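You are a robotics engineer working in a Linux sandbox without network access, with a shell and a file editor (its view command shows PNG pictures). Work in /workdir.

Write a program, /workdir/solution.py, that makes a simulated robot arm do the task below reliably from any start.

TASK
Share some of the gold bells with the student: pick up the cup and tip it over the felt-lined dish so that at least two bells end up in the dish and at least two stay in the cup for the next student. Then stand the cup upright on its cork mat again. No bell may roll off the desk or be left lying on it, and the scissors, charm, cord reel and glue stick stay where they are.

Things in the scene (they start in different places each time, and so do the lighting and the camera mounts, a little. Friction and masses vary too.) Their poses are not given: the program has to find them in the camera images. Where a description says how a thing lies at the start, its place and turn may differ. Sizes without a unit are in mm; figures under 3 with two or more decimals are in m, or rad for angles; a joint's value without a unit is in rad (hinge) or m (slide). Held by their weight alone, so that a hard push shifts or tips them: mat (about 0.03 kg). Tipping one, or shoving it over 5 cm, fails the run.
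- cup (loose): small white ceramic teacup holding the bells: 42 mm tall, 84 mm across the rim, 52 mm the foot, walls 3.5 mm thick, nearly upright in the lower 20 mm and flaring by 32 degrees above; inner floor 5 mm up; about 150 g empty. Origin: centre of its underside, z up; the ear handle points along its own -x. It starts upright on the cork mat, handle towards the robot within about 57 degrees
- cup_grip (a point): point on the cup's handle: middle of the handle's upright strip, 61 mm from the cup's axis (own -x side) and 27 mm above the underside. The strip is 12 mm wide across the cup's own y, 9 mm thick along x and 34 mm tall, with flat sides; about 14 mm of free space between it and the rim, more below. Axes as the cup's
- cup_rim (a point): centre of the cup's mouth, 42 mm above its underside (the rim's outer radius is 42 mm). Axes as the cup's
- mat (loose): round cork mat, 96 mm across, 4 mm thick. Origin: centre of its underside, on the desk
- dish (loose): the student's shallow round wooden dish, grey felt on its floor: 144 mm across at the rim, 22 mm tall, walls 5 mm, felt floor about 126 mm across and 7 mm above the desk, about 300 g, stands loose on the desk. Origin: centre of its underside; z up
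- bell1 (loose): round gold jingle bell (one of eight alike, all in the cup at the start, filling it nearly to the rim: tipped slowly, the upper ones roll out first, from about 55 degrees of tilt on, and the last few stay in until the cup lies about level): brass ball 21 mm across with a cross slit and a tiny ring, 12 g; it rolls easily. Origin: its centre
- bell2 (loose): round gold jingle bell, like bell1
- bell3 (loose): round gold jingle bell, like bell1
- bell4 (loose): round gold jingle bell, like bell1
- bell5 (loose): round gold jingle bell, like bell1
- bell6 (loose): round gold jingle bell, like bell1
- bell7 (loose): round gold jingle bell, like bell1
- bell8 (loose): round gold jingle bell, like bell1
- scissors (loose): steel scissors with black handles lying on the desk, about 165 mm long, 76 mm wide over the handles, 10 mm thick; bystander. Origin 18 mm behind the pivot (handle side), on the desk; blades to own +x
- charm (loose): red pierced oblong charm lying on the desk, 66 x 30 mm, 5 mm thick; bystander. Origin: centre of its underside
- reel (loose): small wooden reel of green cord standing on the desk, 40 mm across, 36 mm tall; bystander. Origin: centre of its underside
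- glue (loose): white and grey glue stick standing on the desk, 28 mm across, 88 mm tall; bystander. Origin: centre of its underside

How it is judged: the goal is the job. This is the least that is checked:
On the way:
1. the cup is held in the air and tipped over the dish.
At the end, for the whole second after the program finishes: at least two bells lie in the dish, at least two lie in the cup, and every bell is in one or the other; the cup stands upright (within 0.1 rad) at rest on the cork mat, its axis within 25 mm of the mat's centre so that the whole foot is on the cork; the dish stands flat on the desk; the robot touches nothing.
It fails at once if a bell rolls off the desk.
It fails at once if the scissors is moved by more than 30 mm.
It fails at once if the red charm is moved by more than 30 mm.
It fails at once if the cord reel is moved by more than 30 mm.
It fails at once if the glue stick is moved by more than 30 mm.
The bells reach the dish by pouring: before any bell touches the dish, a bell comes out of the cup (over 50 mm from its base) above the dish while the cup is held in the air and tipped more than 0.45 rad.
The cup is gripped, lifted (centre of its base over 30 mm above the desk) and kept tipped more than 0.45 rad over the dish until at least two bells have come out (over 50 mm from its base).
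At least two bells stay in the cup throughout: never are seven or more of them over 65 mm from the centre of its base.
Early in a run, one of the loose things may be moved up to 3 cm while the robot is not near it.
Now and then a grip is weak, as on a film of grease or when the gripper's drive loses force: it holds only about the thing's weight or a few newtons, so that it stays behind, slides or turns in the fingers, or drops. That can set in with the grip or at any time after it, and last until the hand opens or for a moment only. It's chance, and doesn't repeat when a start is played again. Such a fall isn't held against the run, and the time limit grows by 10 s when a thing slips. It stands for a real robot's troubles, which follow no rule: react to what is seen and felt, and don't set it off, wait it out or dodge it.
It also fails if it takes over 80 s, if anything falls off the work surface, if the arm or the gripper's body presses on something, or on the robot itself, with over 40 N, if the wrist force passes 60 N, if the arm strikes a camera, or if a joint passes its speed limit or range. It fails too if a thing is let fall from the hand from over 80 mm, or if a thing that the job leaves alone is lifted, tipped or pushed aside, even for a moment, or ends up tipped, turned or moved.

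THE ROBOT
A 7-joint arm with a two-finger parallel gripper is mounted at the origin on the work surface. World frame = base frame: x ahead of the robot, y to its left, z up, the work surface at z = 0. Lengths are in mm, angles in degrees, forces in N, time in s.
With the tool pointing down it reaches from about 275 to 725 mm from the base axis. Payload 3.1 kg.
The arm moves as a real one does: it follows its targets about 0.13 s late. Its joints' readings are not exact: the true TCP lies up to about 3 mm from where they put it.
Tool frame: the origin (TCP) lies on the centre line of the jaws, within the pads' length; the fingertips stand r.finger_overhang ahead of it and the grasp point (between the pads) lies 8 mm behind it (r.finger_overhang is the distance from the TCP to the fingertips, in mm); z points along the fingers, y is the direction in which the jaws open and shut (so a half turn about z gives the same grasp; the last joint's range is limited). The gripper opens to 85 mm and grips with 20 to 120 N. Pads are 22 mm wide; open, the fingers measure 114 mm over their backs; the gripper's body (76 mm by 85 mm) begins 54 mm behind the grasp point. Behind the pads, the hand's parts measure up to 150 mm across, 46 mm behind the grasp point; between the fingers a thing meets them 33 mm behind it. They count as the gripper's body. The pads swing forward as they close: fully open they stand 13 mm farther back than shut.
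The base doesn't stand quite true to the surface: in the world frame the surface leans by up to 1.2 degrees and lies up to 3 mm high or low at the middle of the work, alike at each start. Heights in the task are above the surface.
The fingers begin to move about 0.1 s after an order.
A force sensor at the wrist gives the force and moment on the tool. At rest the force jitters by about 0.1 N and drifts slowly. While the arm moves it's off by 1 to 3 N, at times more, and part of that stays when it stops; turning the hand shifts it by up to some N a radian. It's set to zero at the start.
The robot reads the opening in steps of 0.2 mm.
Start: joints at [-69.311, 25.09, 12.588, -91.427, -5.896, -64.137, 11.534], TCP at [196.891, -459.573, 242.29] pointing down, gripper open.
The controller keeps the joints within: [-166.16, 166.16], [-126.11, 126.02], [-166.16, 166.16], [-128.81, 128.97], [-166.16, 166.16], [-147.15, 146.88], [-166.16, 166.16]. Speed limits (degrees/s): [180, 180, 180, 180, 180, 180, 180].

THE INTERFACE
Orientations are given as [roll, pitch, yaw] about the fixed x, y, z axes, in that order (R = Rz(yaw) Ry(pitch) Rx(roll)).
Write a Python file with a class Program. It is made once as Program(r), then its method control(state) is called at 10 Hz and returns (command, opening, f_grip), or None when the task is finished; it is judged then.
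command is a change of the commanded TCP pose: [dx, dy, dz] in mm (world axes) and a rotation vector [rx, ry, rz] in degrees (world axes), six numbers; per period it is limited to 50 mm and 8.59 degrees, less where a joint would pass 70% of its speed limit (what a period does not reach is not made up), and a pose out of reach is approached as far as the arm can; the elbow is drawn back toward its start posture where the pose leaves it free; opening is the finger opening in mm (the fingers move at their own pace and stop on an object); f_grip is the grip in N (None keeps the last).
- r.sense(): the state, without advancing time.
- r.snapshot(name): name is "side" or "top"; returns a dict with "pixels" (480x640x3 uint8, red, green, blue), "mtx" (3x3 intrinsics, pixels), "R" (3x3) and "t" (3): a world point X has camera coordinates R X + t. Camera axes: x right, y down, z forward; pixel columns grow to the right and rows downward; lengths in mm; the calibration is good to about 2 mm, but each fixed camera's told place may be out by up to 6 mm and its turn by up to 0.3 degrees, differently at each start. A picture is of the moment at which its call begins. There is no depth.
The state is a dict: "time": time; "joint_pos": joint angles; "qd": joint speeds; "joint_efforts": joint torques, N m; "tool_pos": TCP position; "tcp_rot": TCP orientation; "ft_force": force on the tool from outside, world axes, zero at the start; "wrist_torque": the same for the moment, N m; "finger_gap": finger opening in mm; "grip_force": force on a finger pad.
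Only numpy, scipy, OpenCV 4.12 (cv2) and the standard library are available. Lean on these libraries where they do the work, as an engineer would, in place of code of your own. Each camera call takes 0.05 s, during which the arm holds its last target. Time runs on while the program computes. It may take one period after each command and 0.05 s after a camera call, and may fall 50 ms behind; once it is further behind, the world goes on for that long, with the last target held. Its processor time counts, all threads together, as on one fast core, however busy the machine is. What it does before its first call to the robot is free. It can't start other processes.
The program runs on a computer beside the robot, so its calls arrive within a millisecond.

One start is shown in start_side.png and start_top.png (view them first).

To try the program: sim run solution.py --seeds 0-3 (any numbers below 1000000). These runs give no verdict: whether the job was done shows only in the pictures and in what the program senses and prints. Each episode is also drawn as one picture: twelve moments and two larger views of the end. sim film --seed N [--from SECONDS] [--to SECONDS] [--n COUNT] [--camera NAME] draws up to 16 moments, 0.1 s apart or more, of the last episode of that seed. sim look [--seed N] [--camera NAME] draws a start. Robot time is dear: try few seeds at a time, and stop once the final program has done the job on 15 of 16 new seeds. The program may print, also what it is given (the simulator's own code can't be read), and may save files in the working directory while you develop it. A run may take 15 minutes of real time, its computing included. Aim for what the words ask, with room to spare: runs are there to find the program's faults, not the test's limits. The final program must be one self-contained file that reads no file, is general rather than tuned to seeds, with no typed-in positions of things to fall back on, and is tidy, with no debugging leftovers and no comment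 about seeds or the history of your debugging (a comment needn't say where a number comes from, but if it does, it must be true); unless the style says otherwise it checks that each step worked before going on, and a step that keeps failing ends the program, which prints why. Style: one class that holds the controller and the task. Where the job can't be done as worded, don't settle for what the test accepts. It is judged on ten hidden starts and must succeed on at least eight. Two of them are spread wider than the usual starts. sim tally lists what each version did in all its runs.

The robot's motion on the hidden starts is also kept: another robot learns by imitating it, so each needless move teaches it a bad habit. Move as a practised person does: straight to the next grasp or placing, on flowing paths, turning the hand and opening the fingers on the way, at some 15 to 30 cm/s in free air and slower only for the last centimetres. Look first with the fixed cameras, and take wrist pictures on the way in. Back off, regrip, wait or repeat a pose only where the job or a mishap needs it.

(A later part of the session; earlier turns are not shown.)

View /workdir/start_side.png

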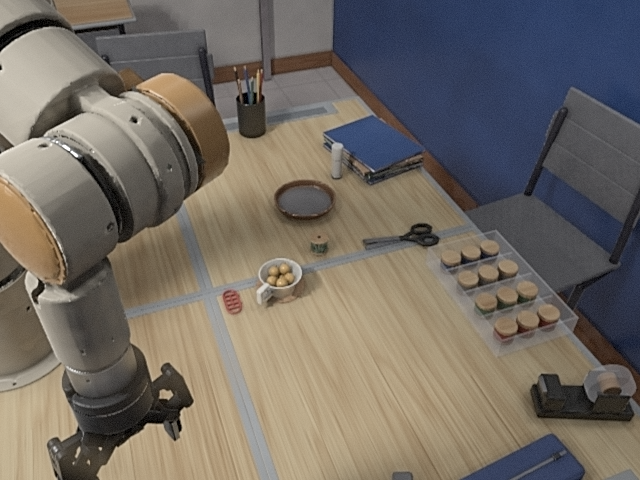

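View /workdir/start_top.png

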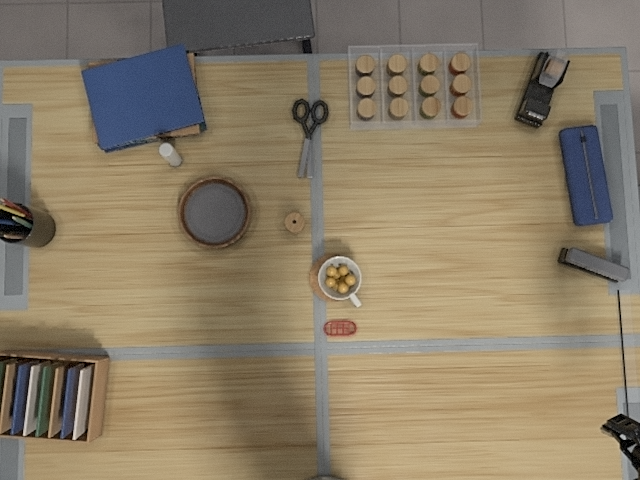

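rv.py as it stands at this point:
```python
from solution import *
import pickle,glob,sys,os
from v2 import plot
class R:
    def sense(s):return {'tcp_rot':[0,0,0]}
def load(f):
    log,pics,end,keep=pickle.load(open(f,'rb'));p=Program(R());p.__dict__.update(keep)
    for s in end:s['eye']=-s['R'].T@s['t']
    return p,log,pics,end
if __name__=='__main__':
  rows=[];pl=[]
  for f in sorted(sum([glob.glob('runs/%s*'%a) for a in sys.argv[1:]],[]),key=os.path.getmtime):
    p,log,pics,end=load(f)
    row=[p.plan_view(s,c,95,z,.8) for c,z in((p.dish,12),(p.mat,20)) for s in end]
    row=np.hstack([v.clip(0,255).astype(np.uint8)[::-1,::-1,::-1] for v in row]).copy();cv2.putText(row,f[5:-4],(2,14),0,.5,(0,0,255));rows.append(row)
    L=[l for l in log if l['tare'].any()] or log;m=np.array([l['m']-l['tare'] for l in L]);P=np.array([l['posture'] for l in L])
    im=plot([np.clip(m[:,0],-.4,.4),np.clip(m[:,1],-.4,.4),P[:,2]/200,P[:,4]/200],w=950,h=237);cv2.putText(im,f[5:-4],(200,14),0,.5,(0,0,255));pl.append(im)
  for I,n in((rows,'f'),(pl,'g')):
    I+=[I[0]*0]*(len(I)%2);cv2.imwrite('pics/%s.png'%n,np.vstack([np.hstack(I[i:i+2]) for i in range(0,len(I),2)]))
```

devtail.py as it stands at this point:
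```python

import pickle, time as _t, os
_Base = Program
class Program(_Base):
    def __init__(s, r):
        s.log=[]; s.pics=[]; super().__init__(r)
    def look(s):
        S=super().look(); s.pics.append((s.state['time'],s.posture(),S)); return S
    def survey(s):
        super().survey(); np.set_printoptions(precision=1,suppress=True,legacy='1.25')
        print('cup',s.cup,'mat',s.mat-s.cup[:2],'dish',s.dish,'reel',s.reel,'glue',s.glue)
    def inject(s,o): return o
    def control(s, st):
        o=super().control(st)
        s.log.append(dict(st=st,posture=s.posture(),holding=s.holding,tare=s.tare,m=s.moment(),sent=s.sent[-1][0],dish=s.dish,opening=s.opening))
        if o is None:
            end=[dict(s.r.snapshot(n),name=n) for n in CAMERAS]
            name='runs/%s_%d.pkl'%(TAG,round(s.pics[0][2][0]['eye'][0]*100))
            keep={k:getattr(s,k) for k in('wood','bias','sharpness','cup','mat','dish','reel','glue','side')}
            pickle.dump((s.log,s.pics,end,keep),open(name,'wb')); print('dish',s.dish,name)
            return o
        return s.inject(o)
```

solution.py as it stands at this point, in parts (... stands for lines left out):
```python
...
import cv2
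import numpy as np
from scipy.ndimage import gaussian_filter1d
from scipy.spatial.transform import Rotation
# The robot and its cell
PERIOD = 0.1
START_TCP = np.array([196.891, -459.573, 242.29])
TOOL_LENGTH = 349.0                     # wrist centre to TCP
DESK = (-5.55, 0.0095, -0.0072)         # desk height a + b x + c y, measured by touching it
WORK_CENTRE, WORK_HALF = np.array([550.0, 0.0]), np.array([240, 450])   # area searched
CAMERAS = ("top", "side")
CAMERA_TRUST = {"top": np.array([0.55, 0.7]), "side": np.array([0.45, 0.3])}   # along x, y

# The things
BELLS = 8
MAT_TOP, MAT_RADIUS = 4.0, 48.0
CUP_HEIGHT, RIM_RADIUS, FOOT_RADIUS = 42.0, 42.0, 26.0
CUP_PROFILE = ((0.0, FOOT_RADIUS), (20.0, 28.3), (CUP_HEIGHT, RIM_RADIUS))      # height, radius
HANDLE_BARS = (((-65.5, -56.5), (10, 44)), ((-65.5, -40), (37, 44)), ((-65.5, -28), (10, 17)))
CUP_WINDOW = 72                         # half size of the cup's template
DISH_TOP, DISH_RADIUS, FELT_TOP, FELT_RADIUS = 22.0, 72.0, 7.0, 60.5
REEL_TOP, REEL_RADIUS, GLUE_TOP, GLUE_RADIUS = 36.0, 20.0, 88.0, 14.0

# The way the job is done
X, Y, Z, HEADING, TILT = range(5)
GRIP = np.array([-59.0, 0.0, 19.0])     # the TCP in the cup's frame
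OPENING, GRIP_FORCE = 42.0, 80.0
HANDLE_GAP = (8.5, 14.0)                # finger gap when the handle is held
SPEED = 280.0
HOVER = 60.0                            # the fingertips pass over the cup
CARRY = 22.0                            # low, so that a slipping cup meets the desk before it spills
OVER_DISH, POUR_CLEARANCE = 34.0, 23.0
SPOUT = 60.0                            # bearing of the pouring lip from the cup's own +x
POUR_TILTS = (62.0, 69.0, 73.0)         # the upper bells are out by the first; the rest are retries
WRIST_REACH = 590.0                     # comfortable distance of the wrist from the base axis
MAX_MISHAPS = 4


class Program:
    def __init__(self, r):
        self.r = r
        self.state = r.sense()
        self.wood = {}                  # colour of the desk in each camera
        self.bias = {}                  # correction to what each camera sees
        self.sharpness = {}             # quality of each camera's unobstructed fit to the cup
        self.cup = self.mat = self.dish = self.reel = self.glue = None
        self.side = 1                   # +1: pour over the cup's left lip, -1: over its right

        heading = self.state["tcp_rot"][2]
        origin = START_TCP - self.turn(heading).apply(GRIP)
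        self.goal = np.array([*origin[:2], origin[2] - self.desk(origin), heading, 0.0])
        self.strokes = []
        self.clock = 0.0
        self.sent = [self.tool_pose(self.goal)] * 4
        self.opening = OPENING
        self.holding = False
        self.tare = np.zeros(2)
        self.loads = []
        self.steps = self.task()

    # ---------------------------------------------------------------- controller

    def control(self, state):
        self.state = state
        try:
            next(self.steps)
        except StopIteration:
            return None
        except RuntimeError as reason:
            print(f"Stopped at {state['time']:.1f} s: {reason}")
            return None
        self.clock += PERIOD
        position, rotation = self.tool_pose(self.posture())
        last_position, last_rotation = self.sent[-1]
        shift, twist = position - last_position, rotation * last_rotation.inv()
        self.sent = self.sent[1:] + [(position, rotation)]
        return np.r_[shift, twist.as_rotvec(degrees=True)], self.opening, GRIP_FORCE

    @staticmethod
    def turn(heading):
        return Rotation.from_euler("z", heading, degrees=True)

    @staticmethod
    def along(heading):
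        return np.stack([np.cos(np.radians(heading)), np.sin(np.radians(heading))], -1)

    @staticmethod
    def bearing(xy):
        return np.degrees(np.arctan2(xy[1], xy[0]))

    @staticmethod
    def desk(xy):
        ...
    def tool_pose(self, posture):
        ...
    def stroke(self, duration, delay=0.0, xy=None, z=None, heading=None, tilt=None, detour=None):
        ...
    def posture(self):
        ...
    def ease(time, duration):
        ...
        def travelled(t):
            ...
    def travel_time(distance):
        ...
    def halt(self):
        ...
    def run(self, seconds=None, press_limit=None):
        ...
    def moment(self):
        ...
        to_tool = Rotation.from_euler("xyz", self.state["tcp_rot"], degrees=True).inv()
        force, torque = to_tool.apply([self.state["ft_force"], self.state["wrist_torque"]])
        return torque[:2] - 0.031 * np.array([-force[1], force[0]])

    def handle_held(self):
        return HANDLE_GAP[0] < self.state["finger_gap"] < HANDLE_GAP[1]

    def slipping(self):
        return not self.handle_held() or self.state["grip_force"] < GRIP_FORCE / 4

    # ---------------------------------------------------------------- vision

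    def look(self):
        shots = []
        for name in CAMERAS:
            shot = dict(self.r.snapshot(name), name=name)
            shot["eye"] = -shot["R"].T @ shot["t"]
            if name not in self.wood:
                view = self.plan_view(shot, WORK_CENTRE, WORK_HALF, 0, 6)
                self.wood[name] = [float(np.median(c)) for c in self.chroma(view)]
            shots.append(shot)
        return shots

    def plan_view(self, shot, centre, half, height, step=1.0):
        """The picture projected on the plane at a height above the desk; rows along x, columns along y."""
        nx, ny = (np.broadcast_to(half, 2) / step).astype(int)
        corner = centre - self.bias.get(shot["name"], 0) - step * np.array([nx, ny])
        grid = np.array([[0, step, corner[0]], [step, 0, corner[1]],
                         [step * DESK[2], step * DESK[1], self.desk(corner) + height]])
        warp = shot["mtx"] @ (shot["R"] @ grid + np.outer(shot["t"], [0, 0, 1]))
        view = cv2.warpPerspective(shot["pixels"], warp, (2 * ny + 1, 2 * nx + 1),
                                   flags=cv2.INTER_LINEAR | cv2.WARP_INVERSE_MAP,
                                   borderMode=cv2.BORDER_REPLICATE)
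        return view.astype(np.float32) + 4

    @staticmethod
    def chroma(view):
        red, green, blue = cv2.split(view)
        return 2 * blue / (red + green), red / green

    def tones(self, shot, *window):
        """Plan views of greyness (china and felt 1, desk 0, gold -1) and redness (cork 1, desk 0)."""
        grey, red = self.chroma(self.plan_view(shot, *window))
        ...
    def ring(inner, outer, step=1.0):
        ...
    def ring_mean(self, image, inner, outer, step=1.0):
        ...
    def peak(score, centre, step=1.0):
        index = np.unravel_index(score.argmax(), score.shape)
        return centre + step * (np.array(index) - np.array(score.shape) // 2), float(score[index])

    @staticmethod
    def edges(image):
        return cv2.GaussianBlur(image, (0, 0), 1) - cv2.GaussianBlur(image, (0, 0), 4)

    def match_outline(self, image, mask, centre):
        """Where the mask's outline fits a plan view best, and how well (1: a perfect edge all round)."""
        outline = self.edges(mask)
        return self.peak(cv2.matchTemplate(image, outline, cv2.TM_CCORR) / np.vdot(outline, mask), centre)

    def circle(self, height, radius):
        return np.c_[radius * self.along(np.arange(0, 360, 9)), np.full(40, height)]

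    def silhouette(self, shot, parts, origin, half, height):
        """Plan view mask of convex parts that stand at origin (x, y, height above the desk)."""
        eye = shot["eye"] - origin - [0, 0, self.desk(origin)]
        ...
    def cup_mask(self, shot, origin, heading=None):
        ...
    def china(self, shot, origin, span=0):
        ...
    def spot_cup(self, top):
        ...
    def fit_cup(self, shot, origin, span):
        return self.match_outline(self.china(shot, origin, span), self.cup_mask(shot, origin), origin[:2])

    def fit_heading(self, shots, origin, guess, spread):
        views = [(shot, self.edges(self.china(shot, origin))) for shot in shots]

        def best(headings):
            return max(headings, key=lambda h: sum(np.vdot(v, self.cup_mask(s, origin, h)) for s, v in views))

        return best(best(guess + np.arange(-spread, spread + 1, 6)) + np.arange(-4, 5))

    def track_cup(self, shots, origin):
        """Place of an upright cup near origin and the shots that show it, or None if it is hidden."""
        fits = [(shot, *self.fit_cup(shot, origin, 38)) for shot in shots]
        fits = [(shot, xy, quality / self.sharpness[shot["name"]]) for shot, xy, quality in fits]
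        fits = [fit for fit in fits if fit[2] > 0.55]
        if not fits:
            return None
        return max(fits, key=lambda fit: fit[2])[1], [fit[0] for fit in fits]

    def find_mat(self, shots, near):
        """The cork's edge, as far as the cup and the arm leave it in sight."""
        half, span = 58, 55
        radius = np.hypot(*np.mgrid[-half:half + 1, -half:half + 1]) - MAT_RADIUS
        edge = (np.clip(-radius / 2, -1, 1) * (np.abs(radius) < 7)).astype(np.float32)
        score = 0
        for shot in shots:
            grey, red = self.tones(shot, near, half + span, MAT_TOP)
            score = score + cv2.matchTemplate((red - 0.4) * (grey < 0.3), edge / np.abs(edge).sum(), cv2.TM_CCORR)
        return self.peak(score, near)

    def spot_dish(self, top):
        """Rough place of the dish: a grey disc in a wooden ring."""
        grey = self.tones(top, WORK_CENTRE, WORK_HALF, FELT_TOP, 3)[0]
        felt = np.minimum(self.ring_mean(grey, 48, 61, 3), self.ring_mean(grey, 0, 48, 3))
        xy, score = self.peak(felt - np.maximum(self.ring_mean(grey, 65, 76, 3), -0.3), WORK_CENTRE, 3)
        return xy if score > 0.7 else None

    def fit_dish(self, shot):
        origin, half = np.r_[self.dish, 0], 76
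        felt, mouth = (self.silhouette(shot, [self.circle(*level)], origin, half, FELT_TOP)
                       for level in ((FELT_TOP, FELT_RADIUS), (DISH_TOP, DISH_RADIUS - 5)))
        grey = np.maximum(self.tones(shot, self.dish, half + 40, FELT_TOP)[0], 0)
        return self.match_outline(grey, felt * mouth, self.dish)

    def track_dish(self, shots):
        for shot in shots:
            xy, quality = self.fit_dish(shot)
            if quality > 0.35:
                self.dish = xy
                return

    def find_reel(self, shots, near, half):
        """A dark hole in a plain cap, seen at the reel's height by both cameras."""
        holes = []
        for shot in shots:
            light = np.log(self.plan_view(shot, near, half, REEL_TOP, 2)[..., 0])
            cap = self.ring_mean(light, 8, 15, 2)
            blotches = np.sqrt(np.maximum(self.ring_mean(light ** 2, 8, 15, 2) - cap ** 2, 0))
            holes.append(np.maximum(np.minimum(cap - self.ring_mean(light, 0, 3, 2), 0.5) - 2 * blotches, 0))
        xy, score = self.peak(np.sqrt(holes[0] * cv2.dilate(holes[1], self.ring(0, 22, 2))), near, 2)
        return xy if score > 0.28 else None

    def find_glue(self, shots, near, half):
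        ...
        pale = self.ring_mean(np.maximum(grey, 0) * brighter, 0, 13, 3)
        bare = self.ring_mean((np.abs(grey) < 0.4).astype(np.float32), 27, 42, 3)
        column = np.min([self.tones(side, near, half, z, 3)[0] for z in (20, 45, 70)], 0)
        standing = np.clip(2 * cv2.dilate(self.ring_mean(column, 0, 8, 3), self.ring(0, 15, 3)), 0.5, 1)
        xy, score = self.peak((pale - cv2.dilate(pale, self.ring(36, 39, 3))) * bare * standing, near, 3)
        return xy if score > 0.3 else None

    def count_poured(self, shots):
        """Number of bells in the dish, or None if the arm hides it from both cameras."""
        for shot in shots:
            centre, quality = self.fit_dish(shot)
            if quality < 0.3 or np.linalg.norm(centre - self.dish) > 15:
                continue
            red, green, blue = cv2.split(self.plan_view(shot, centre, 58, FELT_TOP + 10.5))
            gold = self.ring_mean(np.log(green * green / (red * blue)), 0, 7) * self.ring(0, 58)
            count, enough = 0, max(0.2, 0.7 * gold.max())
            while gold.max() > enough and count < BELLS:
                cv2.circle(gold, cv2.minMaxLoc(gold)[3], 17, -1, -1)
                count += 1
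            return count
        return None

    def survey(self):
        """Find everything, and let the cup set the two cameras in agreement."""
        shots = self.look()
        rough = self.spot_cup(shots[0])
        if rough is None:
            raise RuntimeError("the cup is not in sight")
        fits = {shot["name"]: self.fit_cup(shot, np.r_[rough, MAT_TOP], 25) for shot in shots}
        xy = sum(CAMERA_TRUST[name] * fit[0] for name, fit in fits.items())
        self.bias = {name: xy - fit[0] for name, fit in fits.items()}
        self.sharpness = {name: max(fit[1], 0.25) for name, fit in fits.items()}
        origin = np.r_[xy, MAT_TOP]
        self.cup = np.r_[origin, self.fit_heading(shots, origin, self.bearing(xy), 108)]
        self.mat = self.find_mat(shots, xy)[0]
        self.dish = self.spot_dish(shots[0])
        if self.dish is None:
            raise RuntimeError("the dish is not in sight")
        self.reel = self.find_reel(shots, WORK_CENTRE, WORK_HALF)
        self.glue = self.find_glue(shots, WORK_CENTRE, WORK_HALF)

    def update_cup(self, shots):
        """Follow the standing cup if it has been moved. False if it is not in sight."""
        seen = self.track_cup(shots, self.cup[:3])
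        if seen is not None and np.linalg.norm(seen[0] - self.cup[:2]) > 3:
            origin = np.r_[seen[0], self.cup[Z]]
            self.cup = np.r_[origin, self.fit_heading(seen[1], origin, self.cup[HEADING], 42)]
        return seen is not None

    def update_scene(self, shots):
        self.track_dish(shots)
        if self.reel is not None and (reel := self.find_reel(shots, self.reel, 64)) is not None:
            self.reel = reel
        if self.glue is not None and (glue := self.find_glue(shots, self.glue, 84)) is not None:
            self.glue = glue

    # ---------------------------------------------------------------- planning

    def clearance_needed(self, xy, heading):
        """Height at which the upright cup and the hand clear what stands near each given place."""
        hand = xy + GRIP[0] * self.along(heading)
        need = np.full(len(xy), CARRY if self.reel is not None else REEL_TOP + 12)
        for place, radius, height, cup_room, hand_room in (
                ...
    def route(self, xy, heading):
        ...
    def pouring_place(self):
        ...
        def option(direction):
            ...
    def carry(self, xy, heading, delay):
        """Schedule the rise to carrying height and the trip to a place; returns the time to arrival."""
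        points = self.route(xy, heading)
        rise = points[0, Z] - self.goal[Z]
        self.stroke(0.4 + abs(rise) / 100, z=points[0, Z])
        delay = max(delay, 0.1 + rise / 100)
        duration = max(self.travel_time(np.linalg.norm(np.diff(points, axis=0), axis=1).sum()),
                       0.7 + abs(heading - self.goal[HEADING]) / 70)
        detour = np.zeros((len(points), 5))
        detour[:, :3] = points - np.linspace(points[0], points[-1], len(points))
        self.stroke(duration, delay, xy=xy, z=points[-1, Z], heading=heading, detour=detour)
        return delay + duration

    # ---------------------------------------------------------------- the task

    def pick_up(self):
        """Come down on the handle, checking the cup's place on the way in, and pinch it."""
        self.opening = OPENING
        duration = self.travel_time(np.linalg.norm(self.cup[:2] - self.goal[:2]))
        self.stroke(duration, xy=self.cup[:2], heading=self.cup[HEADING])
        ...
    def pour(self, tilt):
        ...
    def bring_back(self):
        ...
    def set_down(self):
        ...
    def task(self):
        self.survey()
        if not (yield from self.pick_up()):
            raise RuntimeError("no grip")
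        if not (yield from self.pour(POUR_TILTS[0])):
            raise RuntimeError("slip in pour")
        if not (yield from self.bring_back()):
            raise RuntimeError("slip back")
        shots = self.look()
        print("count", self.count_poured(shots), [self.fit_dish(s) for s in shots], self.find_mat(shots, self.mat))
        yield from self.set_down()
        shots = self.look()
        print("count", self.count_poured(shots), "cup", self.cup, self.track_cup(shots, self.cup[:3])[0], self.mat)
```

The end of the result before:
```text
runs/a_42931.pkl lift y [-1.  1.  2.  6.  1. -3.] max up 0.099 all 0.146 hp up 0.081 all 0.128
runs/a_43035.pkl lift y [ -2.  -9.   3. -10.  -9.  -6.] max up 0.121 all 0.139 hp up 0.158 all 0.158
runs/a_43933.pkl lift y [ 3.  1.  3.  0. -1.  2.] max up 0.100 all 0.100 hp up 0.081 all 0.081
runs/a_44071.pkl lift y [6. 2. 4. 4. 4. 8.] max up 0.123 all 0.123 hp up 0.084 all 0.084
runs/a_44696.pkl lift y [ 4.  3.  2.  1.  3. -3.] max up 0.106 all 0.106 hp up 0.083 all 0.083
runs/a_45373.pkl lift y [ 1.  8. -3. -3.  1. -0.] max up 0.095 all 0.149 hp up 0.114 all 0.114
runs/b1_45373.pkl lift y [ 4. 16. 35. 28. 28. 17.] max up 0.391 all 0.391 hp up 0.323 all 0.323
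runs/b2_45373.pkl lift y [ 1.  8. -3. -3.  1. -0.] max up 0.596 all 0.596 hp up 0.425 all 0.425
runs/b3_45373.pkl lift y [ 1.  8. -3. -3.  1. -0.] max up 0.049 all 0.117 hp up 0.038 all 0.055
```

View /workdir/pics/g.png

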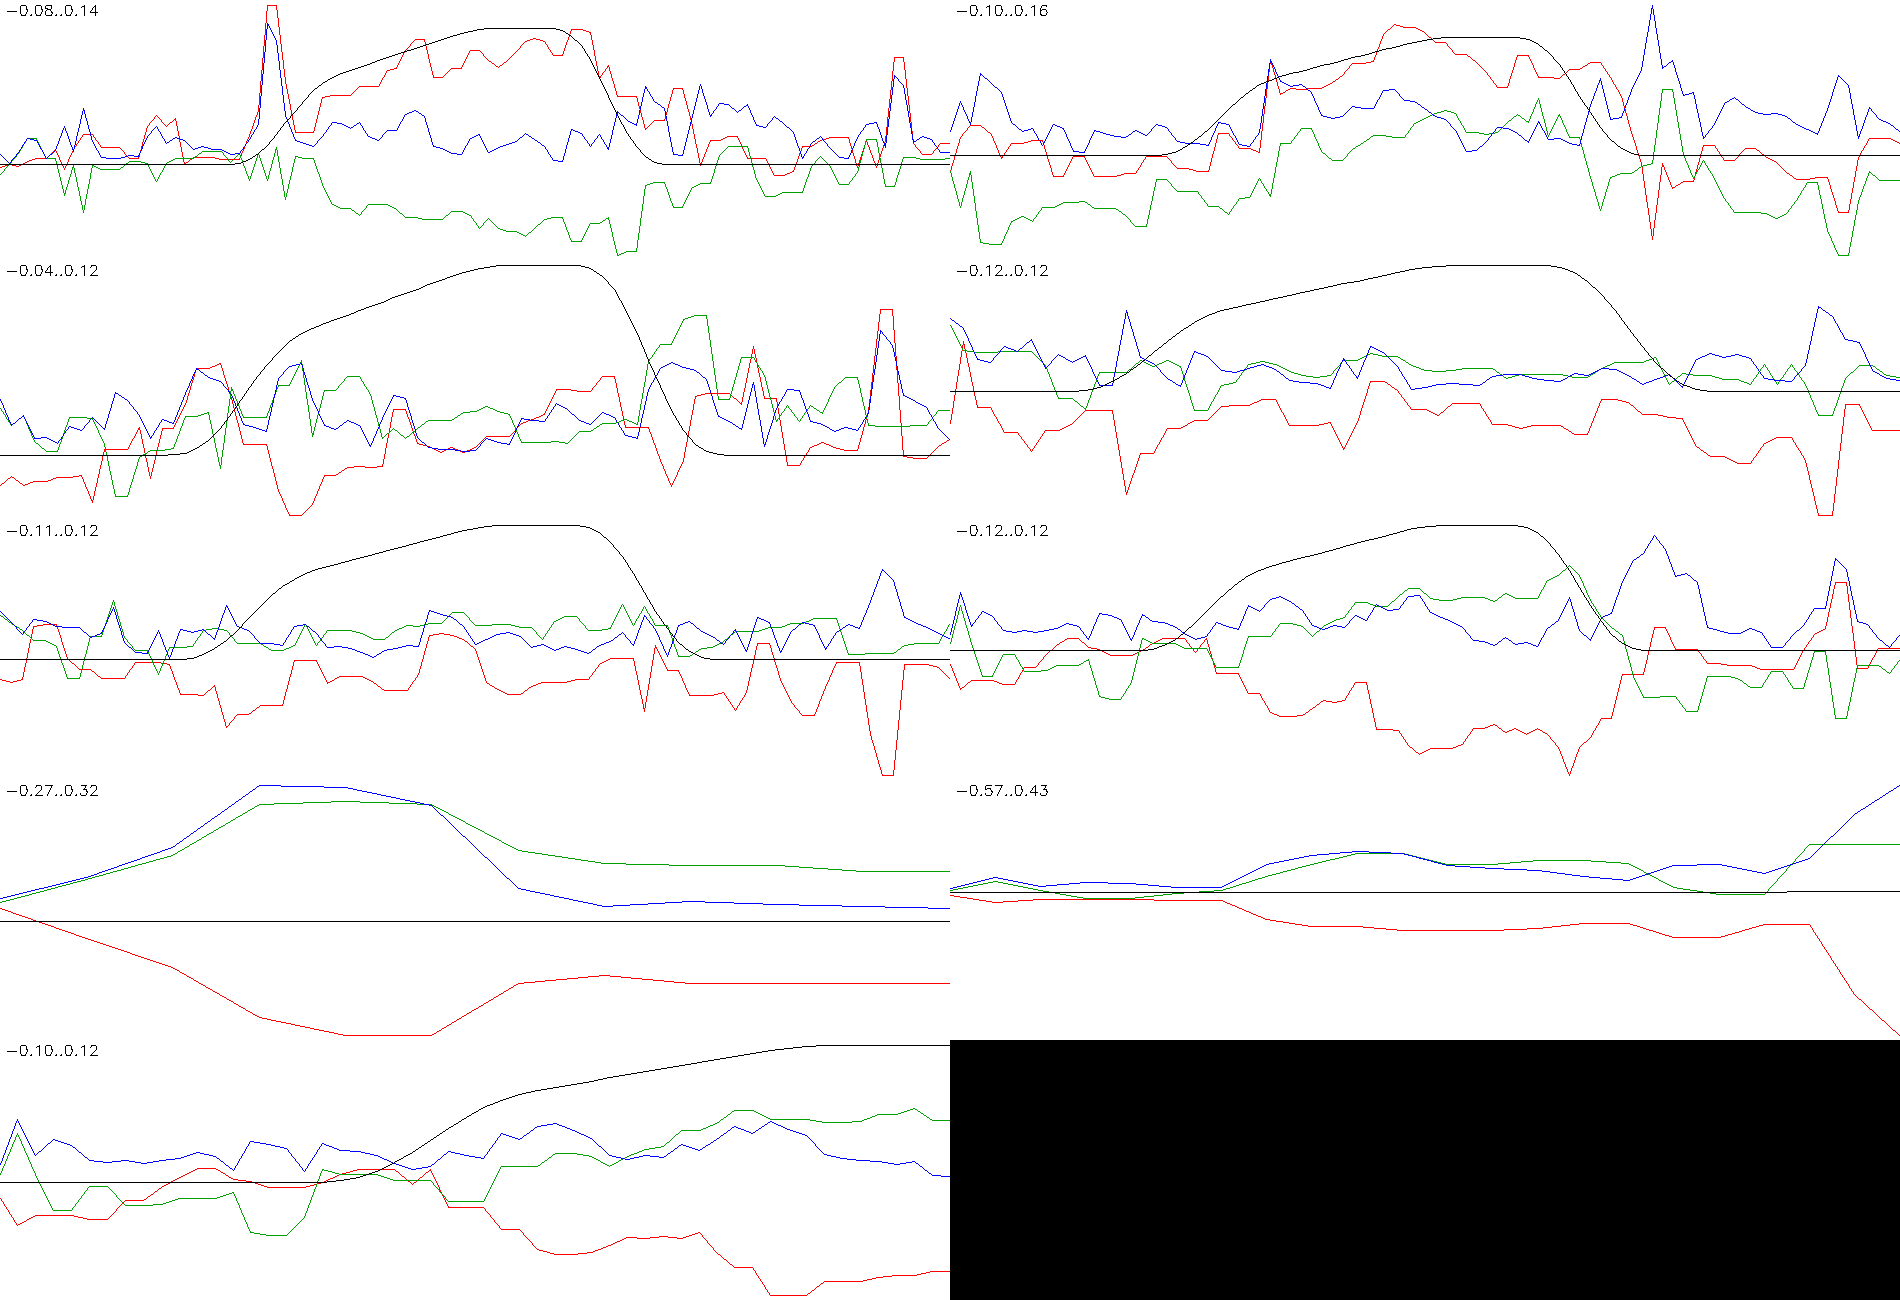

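```bash
cd /workdir; cat > t7.py <<'E'
from rv import *
rows=[]
for f in sorted(glob.glob('runs/a_*')):
    p,log,pics,end=load(f);row=[]
    for s in end+pics[-2][2]:
        c=p.fit_dish(end[0])[0];r,g,b=cv2.split(p.plan_view(s,c,75,17.5));y=cv2.GaussianBlur(np.log(g*g/(r*b)),(0,0),1.5)
        row+=[np.clip(y*400+40,0,255),np.clip(np.log(g/b)*300+40,0,255),(y>.2)*255.]
    rows.append(np.hstack(row))
cv2.imwrite('pics/f.png',np.vstack(rows).astype(np.uint8))
E
python3 t7.py
```

View /workdir/pics/f.png

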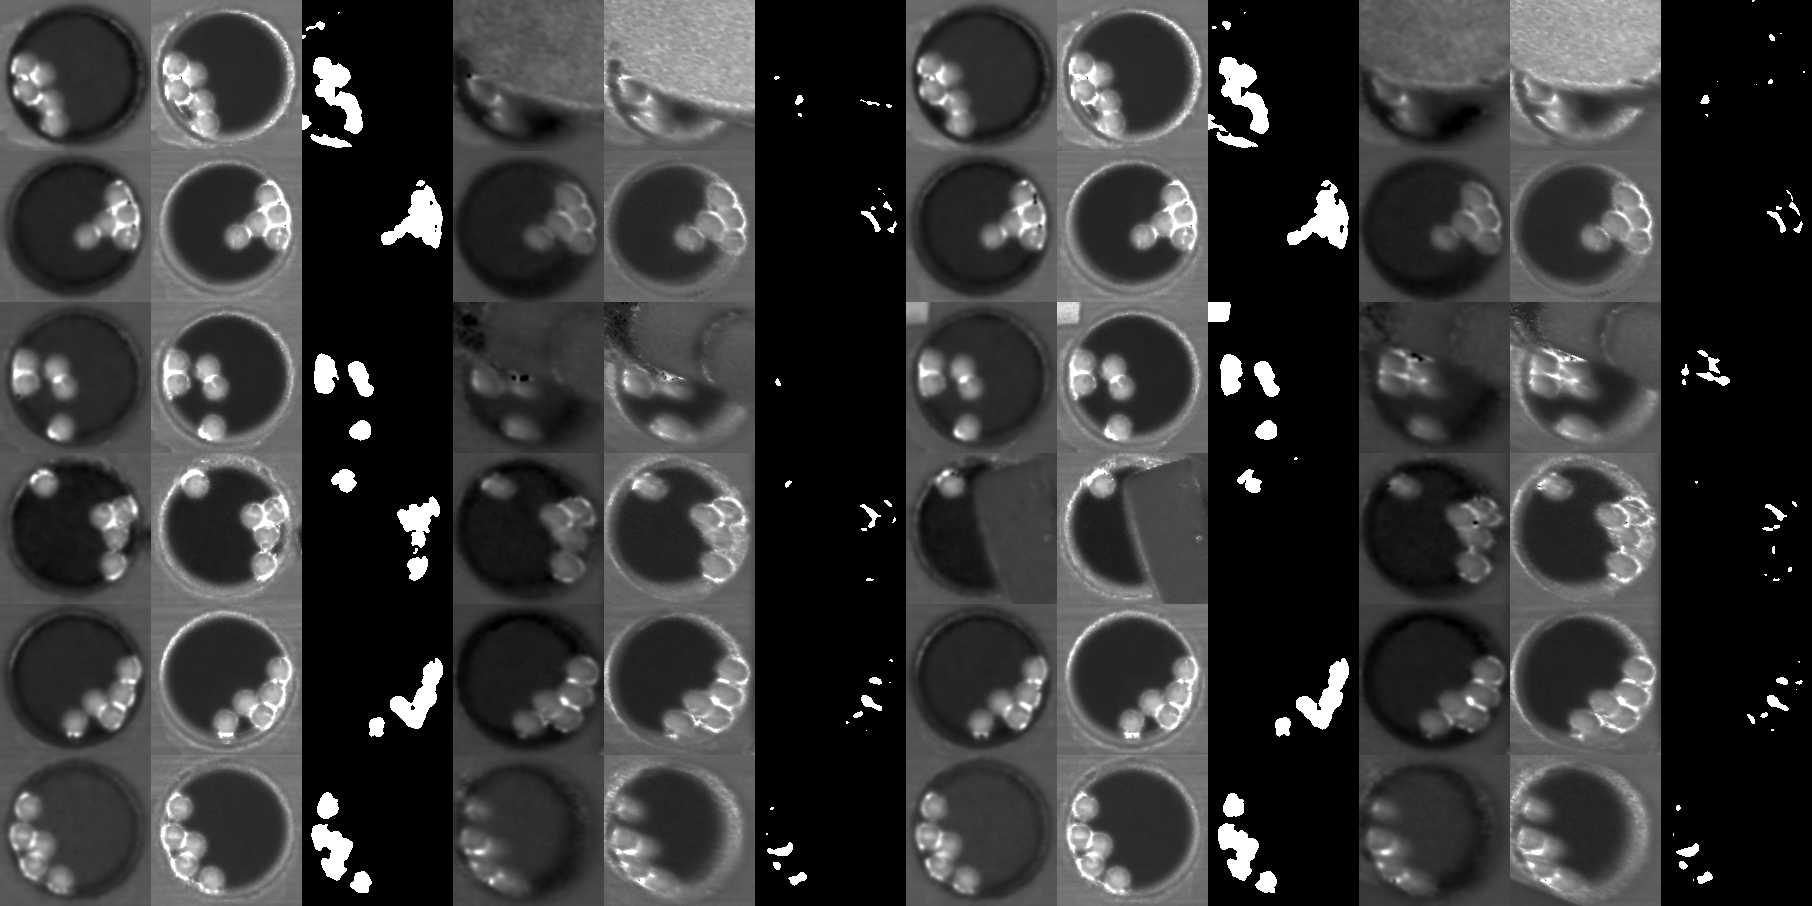

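```bash
cd /workdir; python3 - <<'E'
s=open('solution.py').read()
def rep(a,b):
    global s
    assert s.count(a)==1,a
    s=s.replace(a,b)
def between(a,b,new):
    global s
    i=s.index(a);j=s.index(b,i) if b else len(s);s=s[:i]+new+s[j:]
rep("BELLS = 8\n","BELLS, BELL_RADIUS = 8, 10.5\n")
rep('''   # along x, y
''','''   # along x, y
GOLD_CONTRAST = {"top": 0.12, "side": 0.07}     # yellowness of a bell over that of the felt
''')
rep("SPEED = 280.0\n","FREE_SPEED, CARRY_SPEED = 280.0, 230.0\n")
rep("MAX_MISHAPS = 4\n","""MAX_MISHAPS = 4

# Wrist moments in a firm grip (N m), fitted to recorded carries and pours
FORCE_ERROR_LEVER = 0.031               # per N of force reading
LEAN_MOMENT, SWAY_MOMENT = 1.2, 0.9     # per g of gravity and of acceleration across the tool
CUP_MOMENT = {False: 0.125, True: 0.09}   # of the cup about the jaws, before and after pouring
""")
between("        self.cup = self.mat","    # ---------------------------------------------------------------- controller",'''        self.cup = None                 # x, y, height it stands at, heading
        self.mat = self.dish = self.reel = self.glue = None
        self.side = 1                   # +1: pour over the cup's left lip, -1: over its right
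        self.holding = self.poured = False
        self.tare = np.zeros(2)
        self.surprises = []             # wrist moments that a firm grip does not explain

        heading = self.state["tcp_rot"][2]
        origin = START_TCP - self.turn(heading).apply(GRIP)
        self.home = np.array([*origin[:2], origin[2] - self.desk(origin), heading, 0.0])
        self.goal = self.home.copy()    # the posture once all strokes are done
        self.strokes = []
        self.clock = 0.0
        self.sent = [self.tool_pose(self.goal)] * 4
        self.opening = OPENING
        self.steps = self.task()

''')
rep('''        last_position, last_rotation = self.sent[-1]
''','''        last_position, last_rotation = self.last_target()
''')
rep('''    @staticmethod
    def turn(heading):''','''    def last_target(self):
        """The pose last sent; if the arm has come to rest elsewhere, it dropped part of a command."""
        position, rotation = self.sent[-1]
        actual = Rotation.from_euler("xyz", self.state["tcp_rot"], degrees=True)
        resting = np.linalg.norm(position - self.sent[-3][0]) < 1 and np.abs(self.state["qd"]).max() < 3
        astray = (np.linalg.norm(self.state["tool_pos"] - position) > 5
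                  or np.degrees((actual * rotation.inv()).magnitude()) > 2)
        return (self.state["tool_pos"], actual) if resting and astray else (position, rotation)

    @staticmethod
    def turn(heading):''')
between("    @staticmethod\n    def travel_time","    def halt",'''    @staticmethod
    def travel_time(distance, speed):
        return 0.7 + distance / speed

''')
between("    def slipping","    def plan_view",'''    def slipping(self):
        """Has the grip gone slack, or has the cup turned in it so that it rests or drags on something?"""
        if not self.handle_held() or self.state["grip_force"] < GRIP_FORCE / 4:
            return True
        if self.state["tool_pos"][2] - self.desk(self.state["tool_pos"]) < GRIP[2] + self.cup[Z] + 8:
            self.surprises = []
            return False
        (before, _), (now, rotation), (after, _) = self.sent[-3:]
        down, sway = rotation.inv().apply([[0, 0, -1], (before - 2 * now + after) / PERIOD ** 2 / 9810])
        lean = LEAN_MOMENT * down - SWAY_MOMENT * sway
        expected = np.array([-lean[1], lean[0] - CUP_MOMENT[self.poured] * down[2]])
        self.surprises.append(self.moment() - self.tare - expected)
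        slack = 0.13 * np.hypot(*down[:2])
        return any(len(self.surprises) >= n and np.linalg.norm(np.median(self.surprises[-n:], 0)) > limit + slack
                   for n, limit in ((3, 0.22), (5, 0.13)))

    # ---------------------------------------------------------------- vision

    def shoot(self, name):
        shot = dict(self.r.snapshot(name), name=name)
        shot["eye"] = -shot["R"].T @ shot["t"]
        if name not in self.wood:
            view = self.plan_view(shot, WORK_CENTRE, WORK_HALF, 0, 6)
            self.wood[name] = [float(np.median(c)) for c in self.chroma(view)]
        return shot

    def look(self, names=CAMERAS):
        """Pictures taken one by one as they are asked for: each holds the arm up a little."""
        return map(self.shoot, names)

''')
between("    def track_cup","    def find_mat","")
between("    def fit_dish","    def find_reel",'''    def fit_dish(self, shot, span):
        """Place of the dish from the felt's edge and the wooden rim's, and the quality of the fit."""
        origin, half = np.r_[self.dish, 0], 96
        felt, mouth, rim = (self.silhouette(shot, [self.circle(*level)], origin, half, FELT_TOP) for level in (
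            (FELT_TOP, FELT_RADIUS), (DISH_TOP, DISH_RADIUS - 5), (DISH_TOP, DISH_RADIUS + 1)))
        grey, red = self.tones(shot, self.dish, half + span, FELT_TOP)
        score = self.outline_score(np.maximum(grey, 0), felt * mouth) + self.outline_score(np.maximum(red, 0), rim)
        return self.peak(score / 2, self.dish)

''')
between("    def match_outline","    def circle",'''    def outline_score(self, image, mask):
        """How well the mask's outline fits a plan view at each shift (1: a perfect edge all round)."""
        outline = self.edges(mask)
        return cv2.matchTemplate(image, outline, cv2.TM_CCORR) / np.vdot(outline, mask)

''')
rep("return self.match_outline(self.china(shot, origin, span), self.cup_mask(shot, origin), origin[:2])","return self.peak(self.outline_score(self.china(shot, origin, span), self.cup_mask(shot, origin)), origin[:2])")
between("    def count_poured","    def survey",'''    def count_poured(self):
        """Number of bells in the dish, or None if the arm hides part of it from both cameras."""
        for shot in self.look():
            centre, quality = self.fit_dish(shot, 40)
            rim = self.tones(shot, centre, 71, DISH_TOP)[0][self.ring(68, 71) > 0]
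            if quality < 0.25 or np.mean(rim > 0.6) > 0.05:
                continue
            red, green, blue = cv2.split(self.plan_view(shot, centre, 62, FELT_TOP + BELL_RADIUS))
            yellow = cv2.GaussianBlur(np.log(green * green / (red * blue)), (0, 0), 1.5)[self.ring(0, 62) > 0]
            area = np.sum(yellow > np.median(yellow) + GOLD_CONTRAST[shot["name"]])
            sight = shot["eye"] - [*centre, 0]
            return round(area * sight[2] / np.linalg.norm(sight) / (np.pi * BELL_RADIUS ** 2))
        return None

''')
rep("        shots = self.look()\n        rough","        self.bias = {}\n        shots = list(self.look())\n        rough")
between("    def update_cup","    # ---------------------------------------------------------------- planning",'''    def update_cup(self):
        """Follow the standing cup if it has been moved. False if it is not in sight."""
        for shot in self.look(("side", "top")):
            xy, quality = self.fit_cup(shot, self.cup[:3], 40)
            if quality > 0.6 * self.sharpness[shot["name"]]:
                if np.linalg.norm(xy - self.cup[:2]) > 3:
                    origin = np.r_[xy, self.cup[Z]]
                    self.cup = np.r_[origin, self.fit_heading([shot], origin, self.cup[HEADING], 42)]
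                return True
        return False

    def update_dish(self, shots, span=40):
        for shot in shots:
            xy, quality = self.fit_dish(shot, span)
            if quality > 0.3:
                self.dish = xy
                return

    def update_mat(self, shots):
        xy, quality = self.find_mat(shots, self.mat)
        if quality > 0.35:
            self.mat = xy

    def update_bystanders(self, shots):
        if self.reel is not None and (reel := self.find_reel(shots, self.reel, 64)) is not None:
            self.reel = reel
        if self.glue is not None and (glue := self.find_glue(shots, self.glue, 84)) is not None:
            self.glue = glue

''')
rep('''        duration = max(self.travel_time(np.linalg.norm(np.diff(points, axis=0), axis=1).sum()),
                       0.7 + abs(heading - self.goal[HEADING]) / 70)
''','''        duration = max(self.travel_time(np.linalg.norm(np.diff(points, axis=0), axis=1).sum(), CARRY_SPEED),
                       self.travel_time(abs(heading - self.goal[HEADING]), 70))
''')
between("    # ---------------------------------------------------------------- the task",None,'''    def resting_place(self):
        """The nearest place where a cup that can only be dragged may stand flat: x, y, height."""
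        xy, heading = self.goal[:2], self.goal[HEADING]
        if np.linalg.norm(xy + FOOT_RADIUS * self.along(heading) - self.dish) < DISH_RADIUS:
            return np.r_[self.dish + 19 * self.along(heading), FELT_TOP]
        places = xy + np.mgrid[-90:91:6, -90:91:6].reshape(2, -1).T
        from_mat = np.linalg.norm(places - self.mat, axis=1)
        flat = (from_mat < 14) | (from_mat > MAT_RADIUS + FOOT_RADIUS + 6)
        need = self.clearance_needed(places, heading)
        best = np.argmin(np.linalg.norm(places - xy, axis=1) + 200 * (~flat | (need > need.min())))
        return np.r_[places[best], MAT_TOP if from_mat[best] < MAT_RADIUS else 0.0]

    # ---------------------------------------------------------------- the task

    def reach(self):
        """Bring the open hand down around the handle, checking the cup's place on the way in."""
        self.opening = OPENING
        hover = self.cup[Z] + HOVER
        if self.goal[Z] < hover:
            self.stroke(0.7, z=hover)
            yield from self.run(0.5)
        duration = self.travel_time(np.linalg.norm(self.cup[:2] - self.goal[:2]), FREE_SPEED)
        self.stroke(duration, xy=self.cup[:2], z=hover, heading=self.cup[HEADING])
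        yield from self.run(duration - 0.6)
        self.update_cup()
        moved = np.linalg.norm(self.cup[:2] - self.goal[:2]) > 3
        self.stroke(0.6, xy=self.cup[:2], heading=self.cup[HEADING])
        self.stroke(0.9, 0.45 if moved else 0.25, z=self.cup[Z])
        yield from self.run(0.5)
        return (yield from self.run(press_limit=8))

    def pinch(self):
        """Close on the handle, and meanwhile see whether anything has been moved."""
        yield from self.run(0.1)
        self.opening = 0.0
        yield
        self.tare = self.moment()
        shots = list(self.look())
        self.update_dish(shots)
        self.update_bystanders(shots)
        for _ in range(8):
            yield
            if self.state["grip_force"] > 0.8 * GRIP_FORCE:
                self.holding = self.handle_held()
                break
        return self.holding

    def release(self):
        self.holding = False
        self.opening = OPENING
        yield from self.run(0.3)

    def pour(self, tilt):
        """Carry the cup to the dish and tip it, slowly while the bells are leaving."""
        self.side = -1 if self.dish[1] > 0 else 1
        arrival = self.clock + self.carry(*self.pouring_place(), delay=0.3)
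        if not (yield from self.run(arrival - 1.1 - self.clock)):
            return False
        expected = self.dish
        self.update_dish(self.look())
        self.stroke(1.1, xy=self.goal[:2] + self.dish - expected)
        if not (yield from self.run(arrival - 0.4 - self.clock)):
            return False
        self.stroke(1.4, tilt=38)
        self.stroke(1.1, 0.4, z=POUR_CLEARANCE)
        self.stroke(self.travel_time(tilt - 38, 14), 0.7, tilt=tilt)
        firm = yield from self.run()
        self.poured = self.goal[TILT] > tilt - 4
        return firm

    def bring_back(self):
        """Right the cup and carry it to just above the mat."""
        self.update_mat(self.look())
        righting = 1.6 if self.goal[TILT] else 0.0
        if righting:
            self.stroke(righting, tilt=0)
        arrival = self.carry(self.mat, self.standing_heading(), delay=max(righting - 0.6, 0.3))
        return (yield from self.run(arrival - 0.3))

    def standing_heading(self):
        """The least turn that leaves the fingers room to open at the mat."""
        headings = self.goal[HEADING] + np.array([0, 15, -15, 30, -30, 45, -45])
        return headings[np.argmin(self.clearance_needed(np.tile(self.mat, (len(headings), 1)), headings))]

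    def lower(self, height, delay=0.0):
        """Lower the cup until it stands, and let go."""
        self.holding = False
        self.stroke(self.travel_time(abs(self.goal[Z] - height), 120), delay, z=height + 0.3)
        yield from self.run(press_limit=8)
        yield from self.run(0.1)
        self.cup = np.r_[self.goal[:2], height, self.goal[HEADING]]
        yield from self.release()

    def recover(self):
        """After a slip, stand the cup nearby and open. True if the handle is still between the pads."""
        self.holding = False
        self.update_dish(self.look(), span=80)
        if not self.handle_held():
            yield from self.release()
            return False
        place = self.resting_place()
        duration = max(self.travel_time(np.linalg.norm(place[:2] - self.goal[:2]), 120),
                       self.travel_time(self.goal[TILT], 60))
        self.stroke(duration, xy=place[:2], tilt=0)
        yield from self.run(duration - 0.7)
        yield from self.lower(place[Z])
        if place[Z] != FELT_TOP:
            self.update_cup()
        return np.linalg.norm(self.cup[:2] - self.goal[:2]) < 6

    def search(self):
        """The cup is not where it should be: clear the cameras' view and find it afresh."""
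        yield from self.release()
        self.stroke(0.9, z=GLUE_TOP + 20)
        self.stroke(1.5, 0.4, tilt=0)
        duration = self.travel_time(np.linalg.norm(self.home[:2] - self.goal[:2]), FREE_SPEED)
        self.stroke(duration, 0.6, xy=self.home[:2], z=self.home[Z], heading=self.home[HEADING])
        yield from self.run()
        self.survey()

    def task(self):
        self.survey()
        tilts = iter(POUR_TILTS)
        tilt = next(tilts)
        at_handle = False
        for _ in range(MAX_MISHAPS + 1):
            if not self.holding:
                if not (at_handle or (yield from self.reach())) or not (yield from self.pinch()):
                    trouble = "the handle could not be gripped"
                    at_handle = self.handle_held()
                    yield from self.release() if at_handle else self.search()
                    print(trouble)
                    continue

            if not ((self.poured or (yield from self.pour(tilt))) and (yield from self.bring_back())):
                trouble = "the cup slipped in the grip"
                print(trouble, self.state["time"], self.goal, self.surprises[-5:])
                in_hand = self.handle_held()
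                at_handle = yield from self.recover()
                if not in_hand:
                    yield from self.search()
                continue

            count = self.count_poured()
            if count is None or count >= 2:
                yield from self.lower(MAT_TOP)
                self.stroke(0.8, z=MAT_TOP + HOVER + 10)
                yield from self.run()
                at_handle = False
                if not self.update_cup():
                    yield from self.search()
                if np.linalg.norm(self.cup[:2] - self.mat) > 15:
                    trouble = "the cup did not end up in the middle of its mat"
                    continue
                if count is None:
                    count = self.count_poured()

            if count is None:
                print("The cup is back on its mat; the dish was hidden, so its bells were not counted.")
                return
            if count > BELLS - 2:
                raise RuntimeError(f"about {count} bells are in the dish, which leaves too few in the cup")
            if count >= 2:
                print(f"Done: about {count} bells in the dish, the cup back on its mat.")
                return
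            trouble = "fewer than two bells came out"
            tilt, self.poured = next(tilts, tilt), False
        raise RuntimeError(f"too many mishaps; the last: {trouble}")
''')
open('solution.py','w').write(s)
d=open('devtail.py').read()
d=d.replace('''    def look(s):
        S=super().look(); s.pics.append((s.state['time'],s.posture(),S)); return S
''','''    def shoot(s,n):
        S=super().shoot(n); s.pics.append((s.state['time'],s.posture(),[S])); return S
    def fit_dish(s,shot,span):
        o=super().fit_dish(shot,span); print('  %.1f dish %s'%(s.state['time'],shot['name']),o[0]-s.dish,round(o[1],2)); return o
    def find_mat(s,shots,near):
        o=super().find_mat(shots,near); print('  %.1f mat'%s.state['time'],o[0]-near,round(o[1],2)); return o
    def update_cup(s):
        a=s.cup.copy();o=super().update_cup(); print('  %.1f cup'%s.state['time'],o,s.cup-a); return o
''').replace("opening=s.opening)","opening=s.opening,sur=list(s.surprises))")
open('devtail.py','w').write(d)
E
cat > t8.py <<'E'
from rv import *
np.set_printoptions(precision=0,suppress=True,linewidth=220)
for f in sorted(glob.glob('runs/[ab]*')):
    p,log,pics,end=load(f);out=[]
    for S in ([end,pics[-2][2]] if '/a' in f else []):
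        for s in S: p.look=lambda:[s];out.append(p.count_poured())
    print(f,out,[' '.join('%s %.2f'%(a-p.dish,b) for a,b in [p.fit_dish(s,80) for s in S])+'|' for t,c,S in pics[-5:]])
E
python3 t8.py
```

```text
runs/a_42931.pkl [6, None, 6, None] ['[-23.   9.] 0.61 [-24.   2.] 0.42|', '[-23.   9.] 0.61 [-25.   2.] 0.40|', '[ 0. -1.] 0.62 [-3. -8.] 0.25|', '[ 0. -1.] 0.52 [-57.  24.] 0.12|', '[ 0. -1.] 0.52 [ -3. -11.] 0.10|']
runs/a_43035.pkl [6, 5, 6, 5] ['[-17.   9.] 0.69 [-17.   4.] 0.54|', '[1. 0.] 0.68 [ 1. -4.] 0.53|', '[0. 0.] 0.68 [ 1. -4.] 0.53|', '[0. 1.] 0.59 [ 1. -5.] 0.46|', '[0. 1.] 0.60 [ 1. -5.] 0.46|']
runs/a_43933.pkl [6, None, 6, None] ['[ 0. -1.] 0.67 [-1.  0.] 0.45|', '[ 0. -1.] 0.67 [-1.  0.] 0.42|', '[ 0. -1.] 0.67 [-1.  0.] 0.24|', '[-26.  11.] 0.58 [-28.  11.] 0.18|', '[-26.  11.] 0.57 [-28.  12.] 0.15|']
runs/a_44071.pkl [7, 6, None, 6] ['[-16. -10.] 0.61 [-15. -12.] 0.49|', '[-1.  1.] 0.46 [ 0. -2.] 0.51|', '[-1.  1.] 0.62 [ 0. -2.] 0.51|', '[-1.  1.] 0.37 [ 0. -2.] 0.39|', '[-1.  1.] 0.52 [ 0. -2.] 0.40|']
runs/a_44696.pkl [7, 6, 7, 6] ['[-2. 18.] 0.64 [-3. 14.] 0.50|', '[-2. 18.] 0.65 [ 0. -3.] 0.50|', '[0. 1.] 0.65 [ 0. -3.] 0.50|', '[1. 1.] 0.56 [ 0. -3.] 0.40|', '[1. 1.] 0.56 [ 0. -3.] 0.40|']
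runs/a_45373.pkl [6, 4, 6, 4] ['[-21.   8.] 0.68 [-21.  -2.] 0.42|', '[-21.   8.] 0.68 [-18.  -2.] 0.25|', '[ 0. -1.] 0.68 [  0. -10.] 0.43|', '[ 0. -1.] 0.54 [  0. -11.] 0.32|', '[ 0. -1.] 0.54 [  1. -11.] 0.32|']
runs/b1_45373.pkl [] ['[ 0. -1.] 0.69 [  0. -10.] 0.43|', '[ 0. -1.] 0.69 [  0. -10.] 0.43|', '[ 0. -1.] 0.68 [  1. -10.] 0.35|', '[ 0. -1.] 0.68 [  2. -11.] 0.22|', '[ 0. -1.] 0.66 [ -1. -11.] 0.23|']
runs/b2_45373.pkl [] ['[ 0. -1.] 0.68 [  1. -11.] 0.19|', '[ 0. -1.] 0.61 [ -2. -10.] 0.25|', '[-1. -1.] 0.52 [ -2. -10.] 0.32|', '[14. 51.] 0.46 [17. 53.] 0.34|', '[-36.  23.] 0.10 [25. 80.] 0.12|']
runs/b3_45373.pkl [] ['[-1. -2.] 0.21 [  1. -15.] 0.19|', '[-1. -2.] 0.18 [-1. -7.] 0.18|', '[-1.  0.] 0.17 [  1. -20.] 0.13|', '[-1.  0.] 0.18 [ -3. -24.] 0.14|', '[-1.  1.] 0.18 [ -2. -24.] 0.15|']
```

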